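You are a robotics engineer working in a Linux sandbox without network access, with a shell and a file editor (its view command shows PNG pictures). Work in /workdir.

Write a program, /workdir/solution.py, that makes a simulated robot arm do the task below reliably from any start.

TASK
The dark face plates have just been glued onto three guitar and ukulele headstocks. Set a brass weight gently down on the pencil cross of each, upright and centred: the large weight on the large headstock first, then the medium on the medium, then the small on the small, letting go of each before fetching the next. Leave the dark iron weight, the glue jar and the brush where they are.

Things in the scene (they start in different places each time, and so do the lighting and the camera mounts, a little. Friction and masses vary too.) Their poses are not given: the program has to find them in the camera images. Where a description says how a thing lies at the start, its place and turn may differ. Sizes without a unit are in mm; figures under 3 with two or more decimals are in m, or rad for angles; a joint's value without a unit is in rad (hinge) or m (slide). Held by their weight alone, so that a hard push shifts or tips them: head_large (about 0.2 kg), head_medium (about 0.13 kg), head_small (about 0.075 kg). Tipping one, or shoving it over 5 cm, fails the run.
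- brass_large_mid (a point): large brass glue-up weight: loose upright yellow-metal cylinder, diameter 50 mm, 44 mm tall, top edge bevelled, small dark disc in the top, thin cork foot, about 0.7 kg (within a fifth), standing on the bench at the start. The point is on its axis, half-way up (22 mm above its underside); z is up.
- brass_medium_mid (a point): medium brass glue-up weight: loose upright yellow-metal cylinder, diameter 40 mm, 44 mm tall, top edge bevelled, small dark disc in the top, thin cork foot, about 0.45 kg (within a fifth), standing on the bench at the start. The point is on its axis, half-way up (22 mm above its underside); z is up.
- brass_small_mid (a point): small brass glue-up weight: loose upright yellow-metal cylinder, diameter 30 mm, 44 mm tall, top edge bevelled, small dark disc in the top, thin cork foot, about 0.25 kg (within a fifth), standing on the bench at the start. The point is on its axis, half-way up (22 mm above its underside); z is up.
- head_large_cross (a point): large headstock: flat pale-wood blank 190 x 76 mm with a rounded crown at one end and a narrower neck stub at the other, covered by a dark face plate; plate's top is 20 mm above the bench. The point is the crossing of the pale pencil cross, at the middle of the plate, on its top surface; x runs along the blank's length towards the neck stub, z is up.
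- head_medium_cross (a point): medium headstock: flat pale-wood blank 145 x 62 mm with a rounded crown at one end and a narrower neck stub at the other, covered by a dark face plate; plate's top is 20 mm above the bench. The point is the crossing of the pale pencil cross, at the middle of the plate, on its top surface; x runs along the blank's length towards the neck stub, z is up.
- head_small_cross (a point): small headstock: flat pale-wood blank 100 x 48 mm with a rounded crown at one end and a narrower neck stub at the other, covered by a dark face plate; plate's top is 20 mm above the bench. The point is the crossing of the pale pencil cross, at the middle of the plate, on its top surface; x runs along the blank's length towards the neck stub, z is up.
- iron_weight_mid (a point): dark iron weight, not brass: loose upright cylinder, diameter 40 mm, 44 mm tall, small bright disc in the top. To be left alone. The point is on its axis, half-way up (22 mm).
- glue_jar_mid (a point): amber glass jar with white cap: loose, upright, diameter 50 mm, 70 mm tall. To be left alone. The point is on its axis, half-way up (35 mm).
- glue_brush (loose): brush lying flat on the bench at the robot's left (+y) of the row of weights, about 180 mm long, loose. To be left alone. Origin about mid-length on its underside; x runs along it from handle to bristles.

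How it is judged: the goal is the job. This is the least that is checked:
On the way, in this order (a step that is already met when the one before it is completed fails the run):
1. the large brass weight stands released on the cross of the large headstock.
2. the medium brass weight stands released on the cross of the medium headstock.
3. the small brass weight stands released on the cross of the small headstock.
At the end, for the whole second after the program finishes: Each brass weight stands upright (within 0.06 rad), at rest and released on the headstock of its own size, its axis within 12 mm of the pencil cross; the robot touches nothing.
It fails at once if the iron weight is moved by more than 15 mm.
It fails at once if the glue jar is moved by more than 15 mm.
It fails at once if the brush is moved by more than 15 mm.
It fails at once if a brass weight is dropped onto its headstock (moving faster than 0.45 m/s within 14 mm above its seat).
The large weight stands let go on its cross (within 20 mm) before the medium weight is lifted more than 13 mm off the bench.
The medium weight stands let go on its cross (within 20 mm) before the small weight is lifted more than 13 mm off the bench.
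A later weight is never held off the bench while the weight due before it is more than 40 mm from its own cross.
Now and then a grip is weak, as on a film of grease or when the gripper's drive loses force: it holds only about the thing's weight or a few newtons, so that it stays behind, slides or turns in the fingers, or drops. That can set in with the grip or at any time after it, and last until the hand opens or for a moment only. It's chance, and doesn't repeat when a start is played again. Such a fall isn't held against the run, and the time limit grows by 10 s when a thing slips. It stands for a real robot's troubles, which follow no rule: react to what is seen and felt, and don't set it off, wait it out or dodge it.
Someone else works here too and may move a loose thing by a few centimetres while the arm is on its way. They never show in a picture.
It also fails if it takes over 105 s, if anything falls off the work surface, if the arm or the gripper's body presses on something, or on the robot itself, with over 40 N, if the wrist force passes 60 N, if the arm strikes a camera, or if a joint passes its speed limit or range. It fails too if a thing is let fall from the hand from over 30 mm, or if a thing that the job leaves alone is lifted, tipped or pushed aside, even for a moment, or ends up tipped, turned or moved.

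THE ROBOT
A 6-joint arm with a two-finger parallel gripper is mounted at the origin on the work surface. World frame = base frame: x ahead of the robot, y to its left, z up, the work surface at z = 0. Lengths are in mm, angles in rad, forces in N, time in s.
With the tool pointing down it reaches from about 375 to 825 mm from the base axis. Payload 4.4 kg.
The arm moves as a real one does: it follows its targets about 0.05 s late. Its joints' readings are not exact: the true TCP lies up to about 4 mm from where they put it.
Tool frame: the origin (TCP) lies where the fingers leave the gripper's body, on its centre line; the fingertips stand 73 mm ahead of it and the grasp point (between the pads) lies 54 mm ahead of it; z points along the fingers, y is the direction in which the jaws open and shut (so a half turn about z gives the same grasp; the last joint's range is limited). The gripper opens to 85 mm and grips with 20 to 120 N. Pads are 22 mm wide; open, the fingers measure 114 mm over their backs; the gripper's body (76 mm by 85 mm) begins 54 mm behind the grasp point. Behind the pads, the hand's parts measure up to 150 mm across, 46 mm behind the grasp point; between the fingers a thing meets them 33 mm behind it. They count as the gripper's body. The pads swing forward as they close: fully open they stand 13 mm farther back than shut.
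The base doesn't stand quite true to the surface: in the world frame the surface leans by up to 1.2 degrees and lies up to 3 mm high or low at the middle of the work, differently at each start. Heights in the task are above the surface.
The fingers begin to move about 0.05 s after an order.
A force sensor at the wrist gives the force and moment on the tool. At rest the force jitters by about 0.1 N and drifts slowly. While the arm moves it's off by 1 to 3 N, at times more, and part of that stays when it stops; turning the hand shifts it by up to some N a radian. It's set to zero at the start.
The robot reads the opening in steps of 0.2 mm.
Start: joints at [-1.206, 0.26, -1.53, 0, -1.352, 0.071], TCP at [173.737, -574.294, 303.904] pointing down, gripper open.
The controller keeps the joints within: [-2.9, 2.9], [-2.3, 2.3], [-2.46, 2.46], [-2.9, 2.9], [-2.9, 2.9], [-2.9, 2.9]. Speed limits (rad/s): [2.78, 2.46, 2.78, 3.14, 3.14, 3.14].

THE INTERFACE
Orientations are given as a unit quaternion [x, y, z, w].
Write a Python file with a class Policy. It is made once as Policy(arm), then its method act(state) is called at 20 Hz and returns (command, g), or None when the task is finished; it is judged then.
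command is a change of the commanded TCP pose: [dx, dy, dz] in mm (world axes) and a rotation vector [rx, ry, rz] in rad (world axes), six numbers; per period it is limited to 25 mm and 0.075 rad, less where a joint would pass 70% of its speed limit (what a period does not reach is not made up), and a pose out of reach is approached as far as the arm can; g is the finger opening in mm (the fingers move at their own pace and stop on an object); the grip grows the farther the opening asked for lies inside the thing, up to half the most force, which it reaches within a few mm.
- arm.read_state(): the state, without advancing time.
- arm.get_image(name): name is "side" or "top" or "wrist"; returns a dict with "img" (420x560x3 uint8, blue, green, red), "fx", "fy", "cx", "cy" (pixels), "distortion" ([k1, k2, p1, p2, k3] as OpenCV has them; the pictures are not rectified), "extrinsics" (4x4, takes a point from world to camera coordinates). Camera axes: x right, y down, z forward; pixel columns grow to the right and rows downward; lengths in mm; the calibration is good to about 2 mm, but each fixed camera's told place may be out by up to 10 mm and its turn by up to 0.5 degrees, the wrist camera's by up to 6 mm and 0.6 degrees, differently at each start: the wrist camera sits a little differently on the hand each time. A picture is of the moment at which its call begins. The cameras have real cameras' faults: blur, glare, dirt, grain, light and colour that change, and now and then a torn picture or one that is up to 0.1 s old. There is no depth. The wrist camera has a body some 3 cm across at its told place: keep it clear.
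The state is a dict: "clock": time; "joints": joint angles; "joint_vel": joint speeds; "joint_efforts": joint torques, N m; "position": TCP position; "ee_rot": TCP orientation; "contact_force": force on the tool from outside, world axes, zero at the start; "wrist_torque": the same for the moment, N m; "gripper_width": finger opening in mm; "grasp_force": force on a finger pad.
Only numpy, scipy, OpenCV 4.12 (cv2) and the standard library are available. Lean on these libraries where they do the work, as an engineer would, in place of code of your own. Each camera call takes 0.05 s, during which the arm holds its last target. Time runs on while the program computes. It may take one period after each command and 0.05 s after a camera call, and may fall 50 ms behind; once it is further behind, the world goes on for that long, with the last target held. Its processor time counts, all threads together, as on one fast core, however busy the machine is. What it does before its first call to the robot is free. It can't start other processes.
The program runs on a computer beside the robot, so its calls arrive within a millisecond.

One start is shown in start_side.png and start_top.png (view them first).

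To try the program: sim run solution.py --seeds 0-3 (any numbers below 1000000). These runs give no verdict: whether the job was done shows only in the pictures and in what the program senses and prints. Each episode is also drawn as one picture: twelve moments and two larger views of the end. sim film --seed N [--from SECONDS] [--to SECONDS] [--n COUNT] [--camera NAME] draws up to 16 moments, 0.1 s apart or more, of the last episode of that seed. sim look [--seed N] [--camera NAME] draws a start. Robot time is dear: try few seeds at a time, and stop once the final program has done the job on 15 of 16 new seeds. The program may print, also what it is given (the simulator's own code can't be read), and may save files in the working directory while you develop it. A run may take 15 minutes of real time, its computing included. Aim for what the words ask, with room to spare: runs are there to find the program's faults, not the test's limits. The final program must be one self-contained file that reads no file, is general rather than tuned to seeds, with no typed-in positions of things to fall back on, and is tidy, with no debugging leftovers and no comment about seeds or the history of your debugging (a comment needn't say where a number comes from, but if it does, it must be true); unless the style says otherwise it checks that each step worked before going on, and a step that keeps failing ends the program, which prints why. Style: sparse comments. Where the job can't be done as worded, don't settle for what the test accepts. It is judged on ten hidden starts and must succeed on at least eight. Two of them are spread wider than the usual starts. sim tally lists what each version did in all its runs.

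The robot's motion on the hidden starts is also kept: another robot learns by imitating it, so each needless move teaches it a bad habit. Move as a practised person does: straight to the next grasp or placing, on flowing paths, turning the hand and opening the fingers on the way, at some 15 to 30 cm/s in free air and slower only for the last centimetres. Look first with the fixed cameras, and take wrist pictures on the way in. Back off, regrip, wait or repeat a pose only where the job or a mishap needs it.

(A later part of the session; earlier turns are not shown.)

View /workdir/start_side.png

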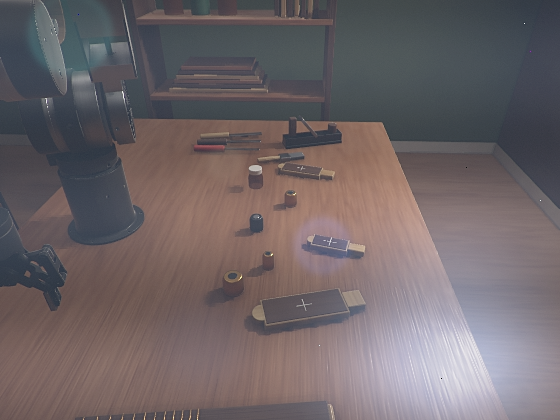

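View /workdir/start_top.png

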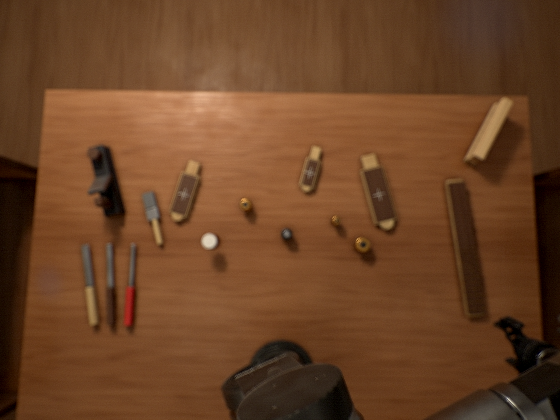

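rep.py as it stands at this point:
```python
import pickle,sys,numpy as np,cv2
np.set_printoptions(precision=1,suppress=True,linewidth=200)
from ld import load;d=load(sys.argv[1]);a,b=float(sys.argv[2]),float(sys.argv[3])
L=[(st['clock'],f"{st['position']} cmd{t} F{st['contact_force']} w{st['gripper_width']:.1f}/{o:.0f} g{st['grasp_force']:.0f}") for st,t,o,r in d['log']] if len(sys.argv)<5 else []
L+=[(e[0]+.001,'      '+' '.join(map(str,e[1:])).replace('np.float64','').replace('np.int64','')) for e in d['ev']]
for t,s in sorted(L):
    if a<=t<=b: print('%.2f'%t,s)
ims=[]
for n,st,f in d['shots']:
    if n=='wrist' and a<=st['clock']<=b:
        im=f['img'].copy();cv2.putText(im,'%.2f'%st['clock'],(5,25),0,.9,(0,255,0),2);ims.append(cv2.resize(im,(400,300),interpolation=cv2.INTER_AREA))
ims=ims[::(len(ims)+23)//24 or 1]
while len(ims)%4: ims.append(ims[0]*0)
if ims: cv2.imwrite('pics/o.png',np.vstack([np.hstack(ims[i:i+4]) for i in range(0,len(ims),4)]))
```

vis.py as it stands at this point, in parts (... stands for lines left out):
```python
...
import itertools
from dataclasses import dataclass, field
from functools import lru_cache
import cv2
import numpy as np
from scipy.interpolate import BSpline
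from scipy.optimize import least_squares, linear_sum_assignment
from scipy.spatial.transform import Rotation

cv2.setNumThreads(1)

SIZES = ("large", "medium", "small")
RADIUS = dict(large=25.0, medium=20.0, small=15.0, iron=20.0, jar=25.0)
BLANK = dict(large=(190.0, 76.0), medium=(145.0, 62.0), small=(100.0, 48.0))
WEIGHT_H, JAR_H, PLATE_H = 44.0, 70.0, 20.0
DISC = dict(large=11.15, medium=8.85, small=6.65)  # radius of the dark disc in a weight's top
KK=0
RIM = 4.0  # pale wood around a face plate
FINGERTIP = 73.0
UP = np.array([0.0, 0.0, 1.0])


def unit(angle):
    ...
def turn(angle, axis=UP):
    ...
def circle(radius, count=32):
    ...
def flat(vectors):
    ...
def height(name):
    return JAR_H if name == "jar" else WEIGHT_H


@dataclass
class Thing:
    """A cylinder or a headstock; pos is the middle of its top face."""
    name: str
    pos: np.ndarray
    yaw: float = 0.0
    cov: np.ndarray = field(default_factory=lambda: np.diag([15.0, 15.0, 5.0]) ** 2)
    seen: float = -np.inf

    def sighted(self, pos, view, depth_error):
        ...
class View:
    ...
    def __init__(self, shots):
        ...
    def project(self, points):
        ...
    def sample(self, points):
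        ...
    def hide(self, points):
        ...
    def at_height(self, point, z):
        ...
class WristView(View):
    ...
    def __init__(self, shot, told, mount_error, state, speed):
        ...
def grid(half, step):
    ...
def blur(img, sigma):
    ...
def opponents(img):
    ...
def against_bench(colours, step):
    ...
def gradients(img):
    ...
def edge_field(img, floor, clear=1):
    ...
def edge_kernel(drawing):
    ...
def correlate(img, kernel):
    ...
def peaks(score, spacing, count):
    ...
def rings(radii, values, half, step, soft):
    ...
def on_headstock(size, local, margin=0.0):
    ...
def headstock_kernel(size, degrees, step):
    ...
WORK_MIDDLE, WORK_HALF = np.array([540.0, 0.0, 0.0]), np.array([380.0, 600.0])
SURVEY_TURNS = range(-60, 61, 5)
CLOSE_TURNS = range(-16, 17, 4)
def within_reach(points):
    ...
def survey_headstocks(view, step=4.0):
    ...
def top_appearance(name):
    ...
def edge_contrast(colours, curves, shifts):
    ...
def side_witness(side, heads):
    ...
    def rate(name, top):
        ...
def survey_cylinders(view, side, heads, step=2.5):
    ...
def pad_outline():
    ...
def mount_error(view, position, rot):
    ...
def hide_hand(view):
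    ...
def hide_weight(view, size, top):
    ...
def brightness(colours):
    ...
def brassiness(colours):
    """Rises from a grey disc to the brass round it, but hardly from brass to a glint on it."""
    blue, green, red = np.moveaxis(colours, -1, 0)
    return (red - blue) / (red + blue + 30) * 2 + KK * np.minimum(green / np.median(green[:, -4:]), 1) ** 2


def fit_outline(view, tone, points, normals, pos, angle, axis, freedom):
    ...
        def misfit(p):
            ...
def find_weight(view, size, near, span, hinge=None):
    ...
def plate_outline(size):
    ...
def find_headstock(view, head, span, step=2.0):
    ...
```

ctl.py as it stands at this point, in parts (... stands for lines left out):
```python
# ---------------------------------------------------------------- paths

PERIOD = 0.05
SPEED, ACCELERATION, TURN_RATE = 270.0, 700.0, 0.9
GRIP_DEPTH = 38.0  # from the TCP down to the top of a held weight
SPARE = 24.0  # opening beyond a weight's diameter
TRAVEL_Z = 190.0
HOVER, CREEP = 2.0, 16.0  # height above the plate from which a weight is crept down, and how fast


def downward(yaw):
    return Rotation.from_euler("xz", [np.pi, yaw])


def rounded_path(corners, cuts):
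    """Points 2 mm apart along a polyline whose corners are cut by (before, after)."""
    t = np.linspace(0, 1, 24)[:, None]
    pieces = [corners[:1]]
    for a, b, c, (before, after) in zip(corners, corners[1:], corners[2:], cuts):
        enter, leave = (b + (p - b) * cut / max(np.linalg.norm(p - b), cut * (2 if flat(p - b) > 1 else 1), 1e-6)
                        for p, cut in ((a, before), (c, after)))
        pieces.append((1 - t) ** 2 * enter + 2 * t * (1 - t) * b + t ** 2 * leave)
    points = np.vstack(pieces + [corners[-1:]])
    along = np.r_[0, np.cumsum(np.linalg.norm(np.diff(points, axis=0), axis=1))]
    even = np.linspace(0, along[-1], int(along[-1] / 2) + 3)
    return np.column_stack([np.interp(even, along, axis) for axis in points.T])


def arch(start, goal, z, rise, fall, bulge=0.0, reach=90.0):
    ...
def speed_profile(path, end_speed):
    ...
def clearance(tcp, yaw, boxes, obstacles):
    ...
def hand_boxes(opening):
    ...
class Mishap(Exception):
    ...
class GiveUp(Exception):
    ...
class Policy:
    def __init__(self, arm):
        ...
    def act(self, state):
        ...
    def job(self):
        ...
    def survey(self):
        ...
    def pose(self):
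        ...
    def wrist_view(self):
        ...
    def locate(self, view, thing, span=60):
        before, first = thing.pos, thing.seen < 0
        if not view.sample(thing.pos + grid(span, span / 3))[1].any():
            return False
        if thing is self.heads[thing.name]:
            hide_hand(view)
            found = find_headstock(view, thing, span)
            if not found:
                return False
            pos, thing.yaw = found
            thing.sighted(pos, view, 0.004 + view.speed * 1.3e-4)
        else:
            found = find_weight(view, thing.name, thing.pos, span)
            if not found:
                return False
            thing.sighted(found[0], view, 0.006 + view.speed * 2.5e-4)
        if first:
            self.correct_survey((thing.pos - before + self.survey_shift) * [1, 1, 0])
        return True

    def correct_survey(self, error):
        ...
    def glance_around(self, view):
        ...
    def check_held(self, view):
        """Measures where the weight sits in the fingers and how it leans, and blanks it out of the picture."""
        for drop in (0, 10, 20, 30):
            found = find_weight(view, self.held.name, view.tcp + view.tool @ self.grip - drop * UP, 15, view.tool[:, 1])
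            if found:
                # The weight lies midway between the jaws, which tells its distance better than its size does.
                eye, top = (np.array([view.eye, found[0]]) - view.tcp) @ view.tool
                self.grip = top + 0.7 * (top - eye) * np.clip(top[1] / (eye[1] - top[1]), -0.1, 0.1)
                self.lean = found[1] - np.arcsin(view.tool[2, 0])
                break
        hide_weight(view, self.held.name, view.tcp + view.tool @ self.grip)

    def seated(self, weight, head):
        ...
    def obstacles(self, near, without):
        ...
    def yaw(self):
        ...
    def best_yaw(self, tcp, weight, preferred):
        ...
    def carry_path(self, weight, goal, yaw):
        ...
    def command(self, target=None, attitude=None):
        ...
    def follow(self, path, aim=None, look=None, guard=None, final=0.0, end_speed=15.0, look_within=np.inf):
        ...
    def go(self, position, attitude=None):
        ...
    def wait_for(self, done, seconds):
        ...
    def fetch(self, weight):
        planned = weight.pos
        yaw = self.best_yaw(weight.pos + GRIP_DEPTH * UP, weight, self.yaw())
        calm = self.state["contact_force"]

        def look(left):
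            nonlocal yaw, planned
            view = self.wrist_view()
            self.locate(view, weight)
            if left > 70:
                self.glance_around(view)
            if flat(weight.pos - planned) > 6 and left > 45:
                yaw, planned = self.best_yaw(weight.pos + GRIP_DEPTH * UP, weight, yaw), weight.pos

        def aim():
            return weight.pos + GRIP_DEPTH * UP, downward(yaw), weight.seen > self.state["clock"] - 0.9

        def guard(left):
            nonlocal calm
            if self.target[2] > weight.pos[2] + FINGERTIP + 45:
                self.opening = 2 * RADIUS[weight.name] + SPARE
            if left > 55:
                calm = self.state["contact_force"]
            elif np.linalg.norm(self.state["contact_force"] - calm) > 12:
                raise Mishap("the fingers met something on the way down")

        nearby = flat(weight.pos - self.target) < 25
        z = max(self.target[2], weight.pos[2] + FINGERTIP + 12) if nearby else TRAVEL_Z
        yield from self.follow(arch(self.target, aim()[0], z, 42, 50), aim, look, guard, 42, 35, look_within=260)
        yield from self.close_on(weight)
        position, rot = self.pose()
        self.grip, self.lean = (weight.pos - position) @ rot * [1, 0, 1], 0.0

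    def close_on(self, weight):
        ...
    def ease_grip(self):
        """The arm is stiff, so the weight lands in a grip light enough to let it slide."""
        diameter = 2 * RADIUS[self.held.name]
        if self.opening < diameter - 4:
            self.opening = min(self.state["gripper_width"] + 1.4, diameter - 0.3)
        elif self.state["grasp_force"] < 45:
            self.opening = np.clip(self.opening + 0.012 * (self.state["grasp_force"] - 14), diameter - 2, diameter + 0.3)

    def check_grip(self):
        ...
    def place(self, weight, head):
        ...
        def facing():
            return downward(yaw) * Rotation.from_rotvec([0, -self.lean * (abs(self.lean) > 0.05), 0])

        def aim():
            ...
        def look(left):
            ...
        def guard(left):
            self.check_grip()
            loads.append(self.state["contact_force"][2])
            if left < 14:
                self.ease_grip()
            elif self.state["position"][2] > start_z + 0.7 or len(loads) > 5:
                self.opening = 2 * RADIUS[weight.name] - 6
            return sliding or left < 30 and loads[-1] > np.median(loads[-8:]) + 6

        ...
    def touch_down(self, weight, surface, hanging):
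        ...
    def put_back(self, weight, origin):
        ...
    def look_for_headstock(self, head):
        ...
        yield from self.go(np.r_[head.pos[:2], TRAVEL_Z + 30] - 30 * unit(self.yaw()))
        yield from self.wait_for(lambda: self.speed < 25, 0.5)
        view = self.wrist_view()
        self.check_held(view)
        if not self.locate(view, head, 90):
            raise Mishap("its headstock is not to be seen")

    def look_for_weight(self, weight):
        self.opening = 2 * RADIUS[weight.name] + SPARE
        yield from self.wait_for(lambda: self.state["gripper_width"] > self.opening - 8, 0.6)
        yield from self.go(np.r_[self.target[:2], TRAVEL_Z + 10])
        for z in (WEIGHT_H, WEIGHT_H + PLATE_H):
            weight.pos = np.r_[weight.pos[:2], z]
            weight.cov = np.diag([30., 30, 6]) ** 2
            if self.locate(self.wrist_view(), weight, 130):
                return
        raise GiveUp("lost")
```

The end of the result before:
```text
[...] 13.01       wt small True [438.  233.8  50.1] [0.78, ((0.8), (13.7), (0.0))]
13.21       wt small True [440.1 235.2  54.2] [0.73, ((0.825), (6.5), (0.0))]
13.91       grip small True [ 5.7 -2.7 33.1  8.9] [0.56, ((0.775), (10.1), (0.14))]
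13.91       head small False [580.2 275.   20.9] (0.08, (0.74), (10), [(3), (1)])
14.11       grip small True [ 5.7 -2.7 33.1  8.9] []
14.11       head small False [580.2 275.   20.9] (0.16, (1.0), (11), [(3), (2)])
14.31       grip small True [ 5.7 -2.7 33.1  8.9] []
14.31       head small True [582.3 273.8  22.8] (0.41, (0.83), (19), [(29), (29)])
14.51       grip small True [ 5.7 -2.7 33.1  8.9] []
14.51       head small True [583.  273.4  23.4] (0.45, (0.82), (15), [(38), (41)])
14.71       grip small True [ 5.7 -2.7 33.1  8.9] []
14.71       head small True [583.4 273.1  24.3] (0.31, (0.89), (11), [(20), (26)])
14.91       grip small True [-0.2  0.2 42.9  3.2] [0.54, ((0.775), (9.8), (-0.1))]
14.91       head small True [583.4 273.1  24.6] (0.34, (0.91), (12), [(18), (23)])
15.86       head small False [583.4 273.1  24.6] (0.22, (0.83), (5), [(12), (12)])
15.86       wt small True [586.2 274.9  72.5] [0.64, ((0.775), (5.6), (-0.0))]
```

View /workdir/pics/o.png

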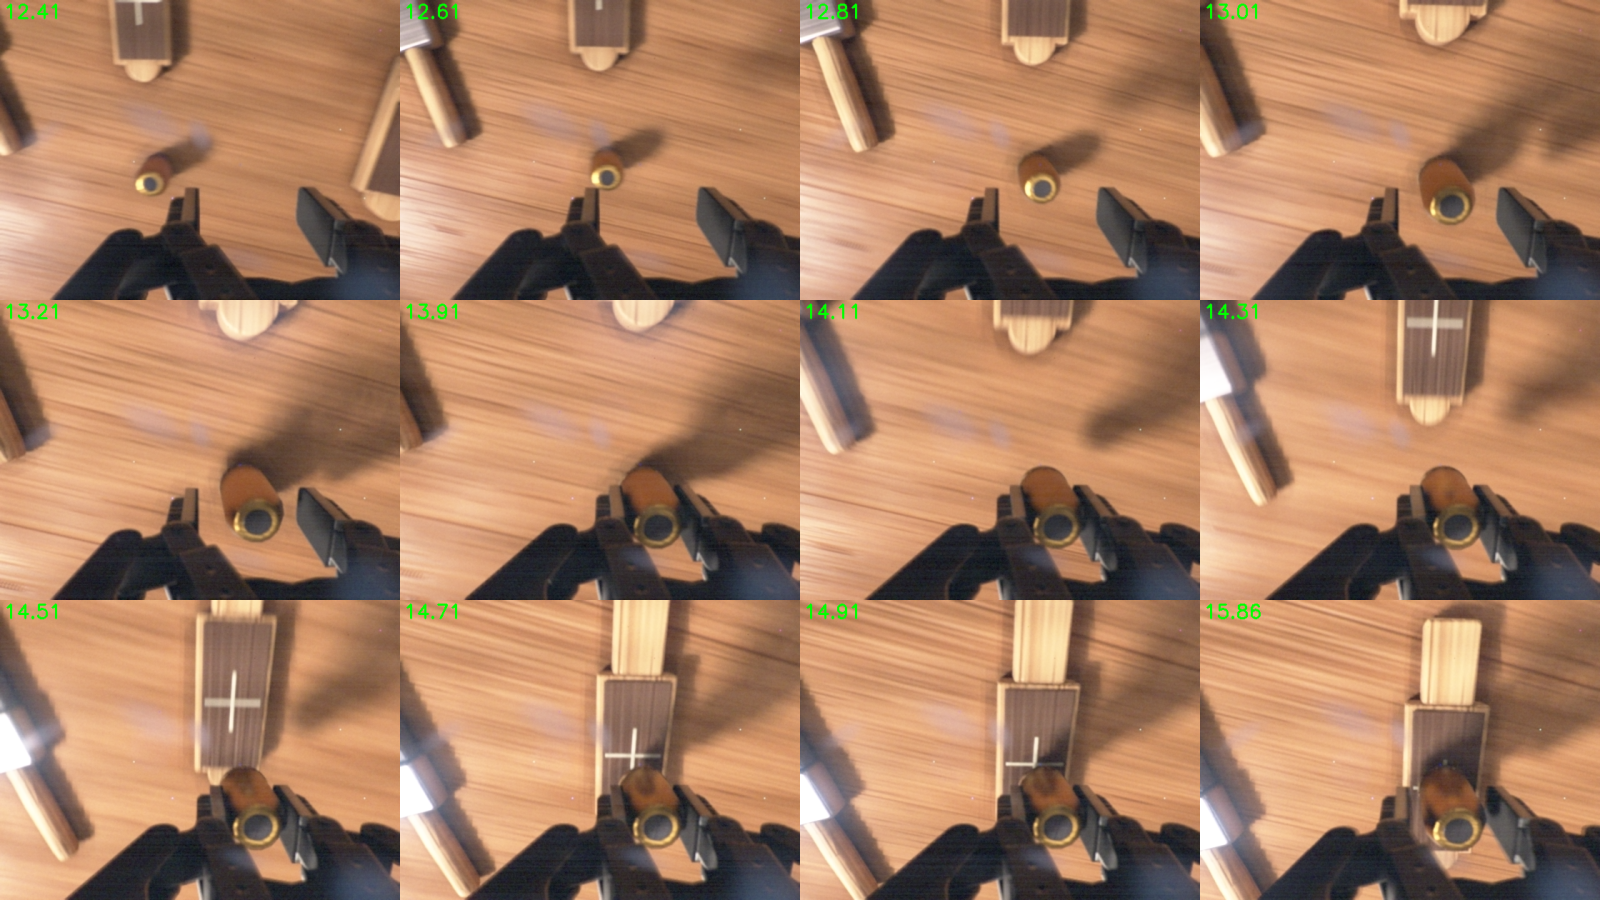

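```bash
cd /workdir; python3 - <<'E'
s=open('vis.py').read()
s=s.replace("KK=0\n","").replace("(red - blue) / (red + blue + 30) * 2 + KK * np.minimum(green / np.median(green[:, -4:]), 1) ** 2","(red - blue) / (red + blue + 30) + np.minimum(green / (np.median(green[:, -4:]) + 1), 1) ** 2")
s=s.replace("large=11.15, medium=8.85, small=6.65","large=11.0, medium=8.7, small=6.5")
open('vis.py','w').write(s)
s=open('ctl.py').read()
s=s.replace("0.006 + view.speed * 2.5e-4","0.012 + view.speed * 2.5e-4").replace("(0, 10, 20, 30)","(0, 9, 18, 27, -9)")
s=s.replace("self.lean = found[1] - np.arcsin(view.tool[2, 0])","self.leans.append(found[1] - np.arcsin(view.tool[2, 0]))")
s=s.replace("self.grip, self.lean = (weight.pos - position) @ rot * [1, 0, 1], 0.0","self.grip, self.leans = (weight.pos - position) @ rot * [1, 0, 1], [0.0, 0.0]")
s=s.replace("            return downward(yaw) * Rotation.from_rotvec([0, -self.lean * (abs(self.lean) > 0.05), 0])","            lean = np.median(self.leans[-3:])\n            return downward(yaw) * Rotation.from_rotvec([0, -lean if abs(lean) > 0.12 else 0, 0])")
s=s.replace('''min(self.state["gripper_width"] + 1.4, diameter - 0.3)''','''min(self.state["gripper_width"] + 0.9, diameter - 0.6)''').replace('''0.012 * (self.state["grasp_force"] - 14), diameter - 2, diameter + 0.3)''','''0.012 * (self.state["grasp_force"] - 16), diameter - 2, diameter)''').replace("if left < 14:","if left < 22:").replace("HOVER, CREEP = 2.0","HOVER, CREEP = 3.0")
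a=s.index("    def look_for_weight")
s=s[:a]+'''    def look_for_weight(self, weight):
        """Looks from where the hand is, then from higher up, then round about."""
        self.opening = 2 * RADIUS[weight.name] + SPARE
        yield from self.wait_for(lambda: self.state["gripper_width"] > self.opening - 8, 0.6)
        last = np.r_[weight.pos[:2], weight.bench + WEIGHT_H + PLATE_H / 2]
        yield from self.go(np.r_[self.target[:2], max(self.target[2], last[2] + FINGERTIP + 20)])
        for offset in (None, (0, 0), (0, 150), (-130, 0), (0, -150), (130, 0)):
            near = last
            if offset is not None:
                near = reachable(last + [*offset, 0])
                yield from self.go(reachable(near + 190 * UP), downward(np.arctan2(near[1], near[0])))
            yield from self.wait_for(lambda: self.speed < 40, 0.5)
            view = self.wrist_view()
            found = find_weight(view, weight.name, near, 80 if offset is None else 150)
            if found:
                weight.pos = view.at_height(found[0], self.surface(found[0], weight.bench) + WEIGHT_H)
                weight.cov, weight.seen = np.eye(3) * 3.0 ** 2, view.clock
                return
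        raise GiveUp(f"the {weight.name} weight is not to be seen")

    def surface(self, point, bench):
        for head in self.heads.values():
            if on_headstock(head.name, (point - head.pos) @ turn(head.yaw)):
                return head.pos[2]
        return bench
'''
s=s.replace('''def rounded_path''','''def reachable(point):
    return np.r_[point[:2] * np.clip(flat(point), 400, 780) / flat(point), point[2]]


def rounded_path''')
s=s.replace('''        yield from self.close_on(weight)
''','''        weight.bench = weight.pos[2] - WEIGHT_H - self.surface(weight.pos, 0.0)
        yield from self.close_on(weight)
''')
open('ctl.py','w').write(s)
s=open('vis.py').read()
s=s.replace("    seen: float = -np.inf\n","    seen: float = -np.inf\n    bench: float = 0.0  # height of the bench where it stood\n")
open('vis.py','w').write(s)
s=open('dev.py').read().replace("s.lean)","s.leans[-1])")
open('dev.py','w').write(s)
E
cat vis.py ctl.py dev.py > try.py; sim run try.py --seeds 8-15 | grep -v drawn
```

```text
seed 8: ran (19.77 s, 0.38 s of it while the program computed)
  peaks (forces smoothed over 0.04 s; joint_speed as a share of its limit): {'wrist_N': 30.56, 'joint_speed': 0.39}; upsets: ['brass_large was moved 16 mm at 3.5 s']
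  printed:
    log 68814 mount [1.5 2.2 0. ]
    7.9 large off [ 0.8  0.1 45.5] grip [-0.4 -0.  40.6] contact-expected -0.2 head z 20.6 yaw -0.14 lean -0.01
    12.3 medium off [ 0.9 -0.1 45.6] grip [-0.4 -0.1 40.3] contact-expected 0.7 head z 20.2 yaw 0.02 lean 0.01
    17.8 small off [ 0.7 -0.  44. ] grip [ 0.6 -0.1 38.7] contact-expected -1.3 head z 21.9 yaw 0.02 lean 0.01
    All three weights stand on their crosses.
seed 9: ran (19.77 s, 0.38 s of it while the program computed)
  peaks (forces smoothed over 0.04 s; joint_speed as a share of its limit): {'wrist_N': 31.35, 'joint_speed': 0.4}; upsets: ['brass_large was moved 22 mm at 1.9 s']
  printed:
    log 62019 mount [-0.2 -2.2  1.2]
    7.3 large off [ 1.2 -1.  44.5] grip [-0.4 -0.1 38.5] contact-expected -0.7 head z 17.6 yaw -0.11 lean 0.03
    12.9 medium off [ 1.  -0.2 44.2] grip [-0.7 -0.1 39.9] contact-expected -0.7 head z 17.7 yaw -0.11 lean 0.01
    17.8 small off [ 2.4 -0.1 44.4] grip [-0.7 -0.2 39.7] contact-expected -1.1 head z 22.6 yaw -0.11 lean -0.00
    All three weights stand on their crosses.
seed 10: ran (19.57 s, 0.72 s of it while the program computed)
  peaks (forces smoothed over 0.04 s; joint_speed as a share of its limit): {'wrist_N': 32.19, 'joint_speed': 0.42}
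  printed:
    log 14958 mount [ 3.   4.2 -3.2]
    6.6 large off [ 0.4 -0.1 47.1] grip [ 1.   0.  38.3] contact-expected 3.2 head z 17.8 yaw 0.09 lean 0.02
    11.2 medium off [ 0.2 -0.4 46.2] grip [ 2.4  0.1 36.3] contact-expected 2.5 head z 21.0 yaw 0.09 lean -0.00
    17.6 small off [ 0.2 -0.3 44.8] grip [ 0.5  0.  38.1] contact-expected 0.3 head z 21.1 yaw -0.30 lean -0.01
    All three weights stand on their crosses.
seed 11: ran (18.37 s, 0.47 s of it while the program computed)
  peaks (forces smoothed over 0.04 s; joint_speed as a share of its limit): {'wrist_N': 33.7, 'joint_speed': 0.26}
  printed:
    log 37455 mount [ 4.2 -1.2 -1.5]
    6.1 large off [ 1.6 -1.3 44.7] grip [ 0.8 -0.1 38.3] contact-expected 0.0 head z 18.6 yaw -0.50 lean 0.04
    10.6 medium off [ 0.2 -0.8 43.3] grip [ 1.1 -0.1 37.4] contact-expected -1.1 head z 18.7 yaw -0.32 lean 0.02
    16.4 small off [ 1.5  0.2 45.5] grip [ 1.  -0.1 38. ] contact-expected -0.4 head z 19.8 yaw -0.03 lean -0.01
    All three weights stand on their crosses.
seed 12: ran (19.66 s, 0.41 s of it while the program computed)
  peaks (forces smoothed over 0.04 s; joint_speed as a share of its limit): {'wrist_N': 38.07, 'joint_speed': 0.38}
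  printed:
    log 81848 mount [-2.   0.8  3. ]
    7.2 large off [ 0.6 -0.4 45.2] grip [ 0.8 -0.  37.9] contact-expected 0.6 head z 20.2 yaw -0.13 lean 0.02
    12.4 medium off [-0.  -0.3 43.3] grip [-0.7  0.  40.4] contact-expected -1.1 head z 27.7 yaw -0.13 lean 0.02
    17.7 small off [ 0.1  0.5 40.7] grip [-0.1  0.  39.6] contact-expected -3.7 head z 28.4 yaw -0.13 lean -0.00
    All three weights stand on their crosses.
seed 13: ran (21.61 s, 0.46 s of it while the program computed)
  peaks (forces smoothed over 0.04 s; joint_speed as a share of its limit): {'wrist_N': 33.51, 'joint_speed': 0.47}; upsets: ['brass_large was moved 32 mm at 3.8 s']
  printed:
    log 71291 mount [ 0.  -2.5  2.8]
    8.5 large off [ 1.3  0.2 46.5] grip [ 0.1 -0.  38.4] contact-expected 2.0 head z 19.8 yaw 0.37 lean -0.00
    14.3 medium off [ 0.7 -1.5 45.6] grip [ 0.4 -0.1 38.3] contact-expected 0.5 head z 19.6 yaw -0.26 lean 0.02
    19.6 small off [ 0.8 -0.1 46.1] grip [-0.1 -0.1 38.7] contact-expected 0.6 head z 18.4 yaw -0.26 lean -0.02
    All three weights stand on their crosses.
seed 14: ran (22.17 s, 0.42 s of it while the program computed)
  peaks (forces smoothed over 0.04 s; joint_speed as a share of its limit): {'wrist_N': 58.4, 'joint_speed': 0.46}
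  printed:
    log 32323 mount [ 2.2 -1.2  0.5]
    7.0 large off [ 0.2 -1.1 44.2] grip [ 0.8 -0.1 38.2] contact-expected -0.0 head z 19.5 yaw -0.12 lean 0.05
    8.7 s, medium weight: the fingers met something on the way down
    15.3 medium off [ 0.8  0.3 43.6] grip [ 0.1 -0.1 37.9] contact-expected -0.8 head z 25.0 yaw -0.45 lean 0.02
    20.2 small off [ 1.   0.3 44.3] grip [-1.2 -0.2 40.4] contact-expected -1.5 head z 24.1 yaw -0.34 lean 0.06
    All three weights stand on their crosses.
seed 15: ran (19.65 s, 0.45 s of it while the program computed)
  peaks (forces smoothed over 0.04 s; joint_speed as a share of its limit): {'wrist_N': 30.7, 'joint_speed': 0.41}
  printed:
    log 5549 mount [-1.2  5.8  3.2]
    6.8 large off [-0.2  0.2 45.2] grip [ 2.1  0.1 37.5] contact-expected 2.0 head z 20.8 yaw -0.26 lean 0.02
    12.6 medium off [-0.8 -0.2 44.3] grip [ 0.5  0.1 39.7] contact-expected 0.9 head z 15.4 yaw -0.18 lean 0.01
    17.6 small off [-1.   0.4 45.9] grip [ 1.9  0.1 36.1] contact-expected 2.0 head z 23.9 yaw -0.13 lean 0.03
    All three weights stand on their crosses.
8 run
```

```bash
cd /workdir; python3 rep.py 32323 7 9.2; python3 rep.py 32323 0 7 x | grep -E "wt medium|head"; python3 rep.py 71291 3 5.6 ; python3 rep.py 32323 6.9 11 x >/dev/null
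```

View /workdir/pics/o.png

```text
7.02 [572.  302.3 101.3] cmd[571.8 302.9 103.5] F[0.1 0.2 0.5] w62.2/74 g0
7.02       head large True [572.8 303.   19.5] (0.25, (1.0), (21), [(25), (29)])
7.02       wt large True [573.  301.9  63.7] [0.73, ((1.0), (-1.5), (-0.0))]
7.12 [571.9 302.5 101.3] cmd[571.8 302.9 114. ] F[ 0.  -0.1  0.1] w73.8/74 g0
7.17 [571.8 302.4 101.5] cmd[571.8 302.9 121. ] F[ 1.6  0.6 -1.3] w74.0/74 g0
7.22 [569.3 300.9 104.3] cmd[571.8 302.9 129.7] F[-0.1 -0.2 -1. ] w74.0/74 g0
7.27 [567.2 299.6 110. ] cmd[571.8 302.9 140.2] F[-0.6 -1.2 -1.7] w74.0/74 g0
7.32 [566.2 299.  118.6] cmd[571.4 302.6 149.6] F[-1.1  0.5 -0.9] w74.0/74 g0
7.37 [566.2 299.  130. ] cmd[569.8 301.1 158.1] F[-0.  -0.5 -0.3] w74.0/74 g0
7.42 [567.2 299.6 142.6] cmd[566.6 298.2 165.9] F[ 0.3 -0.2  0.3] w74.0/74 g0
7.47 [567.7 299.9 154.8] cmd[561.5 293.5 172.9] F[0.  0.2 0.6] w74.0/64 g0
7.52 [567.8 299.9 166.4] cmd[550.4 283.3 181.3] F[0.3 0.4 0.6] w74.0/64 g0
7.57 [565.4 298.3 176.3] cmd[544.1 281.6 185.8] F[1.8 2.  0.6] w68.3/64 g0
7.57       wt medium True [455.7 211.1  40. ] [0.47, ((0.8), (4.4), (-0.0))]
7.67 [551.6 288.  188.6] cmd[538.7 278.6 187.1] F[-0.2 -0.2  0.5] w64.0/64 g0
7.72 [545.5 284.3 192.5] cmd[528.2 271.  187.7] F[-0.3 -0.1  0.2] w64.0/64 g0
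7.77 [539.8 280.8 194.9] cmd[520.4 267.1 186.9] F[0.9 1.2 1.2] w64.0/64 g0
7.77       wt medium False [455.7 211.1  40. ] [0.45, ((0.625), (20.9), (-0.0))]
7.87 [525.1 271.8 194.5] cmd[512.9 261.4 186.5] F[-1.1  0.4  0.7] w64.0/64 g0
7.92 [520.1 268.7 193.1] cmd[499.7 250.1 184.8] F[0.5 0.9 0.1] w64.0/64 g0
7.97 [513.3 264.2 190.6] cmd[486.8 238.9 180.9] F[2.3 2.3 1. ] w64.0/64 g0
7.97       wt medium False [455.7 211.1  40. ] []
8.07 [494.5 249.3 184.9] cmd[478.6 231.6 176.8] F[-0.5  1.3  0.1] w64.0/64 g0
8.12 [487.2 242.5 182.7] cmd[468.7 222.7 168.6] F[1.5 0.4 0.2] w64.0/64 g0
8.17 [478.8 234.7 179.2] cmd[461.5 216.3 157.9] F[0.2 1.8 0.8] w64.0/64 g0
8.17       wt medium False [455.7 211.1  40. ] [0.4, ((0.425), (11.0), (0.0))]
8.27 [463.  220.9 171. ] cmd[458.1 213.2 148.6] F[-2.4 -0.8  1.5] w64.0/64 g0
8.32 [461.1 218.3 166.4] cmd[455.7 211.  132.3] F[ 0.4 -0.2  1.6] w64.0/64 g0
8.37 [459.7 216.2 158.8] cmd[455.6 211.  118. ] F[-1.3 -0.8  1.8] w64.0/64 g0
8.37       wt medium False [455.7 211.1  40. ] [0.51, ((0.475), (-10.8), (-0.0))]
8.47 [455.1 212.4 139. ] cmd[455.6 211.  109.5] F[-3.3 -1.2  0.7] w64.0/64 g0
8.52 [456.2 213.  129.1] cmd[455.6 211.  109.5] F[ 0.8 -0.1  0. ] w64.0/64 g0
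8.57 [456.4 213.2 118.8] cmd[455.7 211.  109.5] F[ 1.8  0.4 -2. ] w64.0/64 g0
8.57       wt medium False [455.7 211.1  40. ] [0.41, ((0.675), (-6.8), (0.0))]
8.67 [452.2 210.5 106.2] cmd[455.7 211.  111.3] F[ 8.1  5.2 49.2] w64.0/64 g25
8.72 [452.2 210.3 105.2] cmd[455.7 211.  114.8] F[ 9.1 10.7 65.9] w64.0/64 g33
8.77 [452.5 210.4 106.1] cmd[455.7 211.  120. ] F[ 0.   6.1 25.5] w64.0/64 g13
8.82 [452.6 210.4 108.6] cmd[455.7 211.  126.9] F[ 0.8  0.4 -0.4] w64.0/64 g0
8.87 [451.4 209.6 112.6] cmd[455.7 211.  131.9] F[ 0.3 -0.2 -0.9] w64.0/64 g0
8.92 [450.1 208.7 118.1] cmd[455.7 211.  136.2] F[-0.2 -1.1 -0.5] w64.0/64 g0
8.97 [450.4 208.7 124.9] cmd[455.7 211.  139.6] F[ 0.1 -0.3 -0.5] w64.0/64 g0
9.02 [452.1 209.5 132.4] cmd[455.7 211.  142.5] F[ 0.3  1.  -0.1] w64.0/64 g0
9.07 [454.1 210.4 139.3] cmd[455.7 211.  144.9] F[-1.   1.1 -0.4] w64.0/64 g0
9.12 [455.8 211.2 144.9] cmd[455.7 211.  146.9] F[-0.3  0.3 -0.4] w64.0/64 g0
9.17 [456.9 211.7 148.8] cmd[455.7 211.  147. ] F[0.8 0.4 0.7] w64.0/64 g0
3.07       wt medium False [422.2 172.7  44. ] [0.45, ((0.65), (-5.5), (0.0))]
3.67       head small True [635.2   4.5  21.3] (0.51, (0.97), (35), [(28), (37)])
5.02       head large False [571.2 302.4  20. ] (0.03, (0.74), (4), [(19), (0)])
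5.22       head large False [571.2 302.4  20. ] (0.14, (1.0), (0), [(29), (0)])
5.42       head large True [572.6 301.3  19.3] (0.45, (0.92), (44), [(44), (47)])
5.62       head large True [572.5 301.7  19.4] (0.48, (1.0), (45), [(52), (68)])
5.82       head large True [572.5 302.2  18.9] (0.43, (1.0), (45), [(35), (58)])
6.02       head large True [572.4 302.7  18.8] (0.33, (1.0), (23), [(23), (42)])
6.22       head large True [572.6 302.9  19.1] (0.28, (1.0), (21), [(26), (33)])
3.01 [414.5 -77.9 201.1] cmd[426.9 -52.2 197.3] F[-1.  -0.1 -0.1] w74.0/74 g0
3.06 [418.9 -65.4 199.3] cmd[431.7 -39.6 196.2] F[-0.3 -0.4 -0.7] w74.0/74 g0
3.11 [423.8 -52.9 198.1] cmd[436.4 -27.  195.2] F[-1.5 -0.8  0.7] w74.0/74 g0
3.16 [428.8 -40.5 197.2] cmd[441.  -14.3 194.4] F[-1.8  0.3  1. ] w74.0/74 g0
3.21 [433.7 -27.9 196.5] cmd[445.6  -1.6 193.6] F[ 1.1 -0.9  1.8] w74.0/74 g0
3.26 [438.5 -15.3 195.7] cmd[450.1  11.1 192.9] F[ 0.3 -1.   1.3] w74.0/74 g0
3.31 [443.1  -2.7 195. ] cmd[454.5  23.8 192.2] F[-0.3 -0.9 -0.7] w74.0/74 g0
3.36 [447.6   9.9 194.2] cmd[458.9  36.6 191.6] F[-0.3  0.  -0.7] w74.0/74 g0
3.41 [452.   22.6 193.6] cmd[463.1  49.4 191.2] F[-0.3 -0.7 -0.8] w74.0/74 g0
3.46 [456.3  35.2 193. ] cmd[467.4  62.2 190.8] F[0.1 0.6 0.1] w74.0/74 g0
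3.51 [460.6  47.9 192.5] cmd[471.6  75.  190.5] F[-0.9  1.3  0.3] w74.0/74 g0
3.56 [464.9  60.7 192.1] cmd[475.6  87.9 190.2] F[ 0.3  0.2 -0.2] w74.0/74 g0
3.61 [469.1  73.4 191.8] cmd[479.7 100.8 190.1] F[ 0.7  0.5 -0.3] w74.0/74 g0
3.66 [473.3  86.2 191.5] cmd[483.7 113.7 190. ] F[ 0.8 -0.3 -0.1] w74.0/74 g0
3.71 [477.5  99.1 191.3] cmd[487.6 126.6 190. ] F[-1.2  0.2 -1.2] w74.0/74 g0
3.76 [481.9 112.  191.3] cmd[491.5 139.5 190. ] F[-0.7  1.2  0.1] w74.0/74 g0
3.81 [486.2 125.  191.3] cmd[495.4 152.4 190. ] F[-0.6 -0.1  0.8] w74.0/74 g0
3.86 [490.7 138.1 191.3] cmd[499.3 165.3 190. ] F[-0.6 -0.4 -1.5] w74.0/74 g0
3.91 [495.2 151.2 191.4] cmd[503.2 178.3 190. ] F[-0.  -0.9  0.8] w74.0/74 g0
3.96 [499.7 164.3 191.5] cmd[509.1 197.6 190. ] F[-0.4 -0.6  0.6] w74.0/74 g0
4.01 [503.5 177.6 191.7] cmd[506.1 205.  189.4] F[-0.3 -2.6 -0.4] w74.0/74 g0
4.01       wt large True [534.1 325.8  42.4] [0.89, ((1.0), (-5.1), (0.0))]
4.01       wt small True [528.4 153.9  43.5] [0.84, ((1.0), (-4.3), (-0.0))]
4.11 [511.6 201.9 191.1] cmd[506.  212.5 189.1] F[ 2.7  1.3 -0.2] w74.0/74 g0
4.16 [510.7 207.3 188.5] cmd[508.7 227.6 188.9] F[ 2.2 -0.1 -0.2] w74.0/74 g0
4.21 [507.5 212.5 186.6] cmd[510.5 240.5 189.4] F[-0.5 -1.7 -1.9] w74.0/74 g0
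4.21       wt large True [533.3 322.9  43.9] [0.9, ((1.0), (3.3), (-0.0))]
4.31 [506.6 228.2 188.2] cmd[513.  251.2 189.4] F[ 0.5 -1.4 -0.5] w74.0/74 g0
4.36 [508.4 237.1 190.6] cmd[517.8 268.9 187.6] F[-1.  -1.  -0.4] w74.0/74 g0
4.41 [511.6 248.8 193.3] cmd[522.5 285.3 183.6] F[-0.  -3.5  1.1] w74.0/74 g0
4.41       wt large True [533.5 322.7  44.1] [0.9, ((1.0), (0.2), (-0.0))]
4.51 [520.7 273.8 194.1] cmd[525.4 295.2 179.4] F[ 1.1 -1.3  1.3] w74.0/74 g0
4.56 [523.9 284.3 190.9] cmd[529.2 308.3 170.3] F[ 0.4 -1.2  1.7] w74.0/74 g0
4.61 [526.4 295.1 185.7] cmd[531.8 316.5 159.4] F[ 0.4 -1.3  1.7] w74.0/74 g0
4.61       wt large True [533.6 322.1  45.1] [0.89, ((1.0), (2.8), (0.0))]
4.71 [530.  311.4 170.1] cmd[533.  320.3 149.7] F[-0.4 -0.4  1.1] w74.0/74 g0
4.76 [531.8 316.3 160.8] cmd[533.7 322.3 131.7] F[0.2 0.6 0.2] w74.0/74 g0
4.81 [533.4 320.3 150.2] cmd[533.6 322.  121.3] F[-0.3 -0.6  1.7] w74.0/74 g0
4.81       wt large True [533.6 321.7  46. ] [0.87, ((1.0), (3.7), (-0.0))]
4.91 [533.9 322.6 128.3] cmd[533.6 321.9 113.1] F[-0.1 -1.3 -1.1] w74.0/74 g0
4.96 [534.9 323.3 121. ] cmd[533.6 321.9 103.5] F[ 0.1 -0.  -0.3] w74.0/74 g0
5.01 [535.7 323.9 114.3] cmd[533.6 321.8  99.4] F[ 0.1 -0.6  0.2] w74.0/74 g0
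5.01       wt large True [533.6 321.7  47. ] [0.86, ((1.0), (3.7), (-0.0))]
5.11 [533.6 322.4 103.1] cmd[533.6 321.8  95.3] F[-0.5 -1.  -0.8] w74.0/74 g0
5.16 [533.4 322.2 100.2] cmd[533.6 321.8  90.7] F[ 0.9 -0.2  0.1] w74.0/74 g0
5.21 [534.1 322.7  97.8] cmd[533.6 322.   88.8] F[0.6 0.2 0.4] w74.0/74 g0
5.21       wt large True [533.7 322.1  47.7] [0.84, ((1.0), (2.0), (-0.0))]
5.31 [534.2 322.8  93.2] cmd[533.6 322.   86.8] F[ 0.6 -0.1 -0.1] w74.0/74 g0
5.36 [534.3 322.9  91.5] cmd[533.6 322.1  85.5] F[ 0.5 -0.8  0.5] w74.0/74 g0
5.41 [534.5 323.   89.7] cmd[533.6 322.1  85.5] F[ 0.3 -0.3 -0.3] w74.0/49 g0
5.46 [534.4 322.9  88. ] cmd[533.6 322.1  85.5] F[ 0.3  0.3 -0.1] w74.0/49 g0
5.51 [534.  322.7  86.8] cmd[533.6 322.1  85.5] F[ 0.4 -0.2 -0.2] w68.3/49 g0
5.56 [533.8 322.5  86.2] cmd[533.6 322.1  85.5] F[ 0.6 -0.3 -0.2] w61.1/49 g0
```

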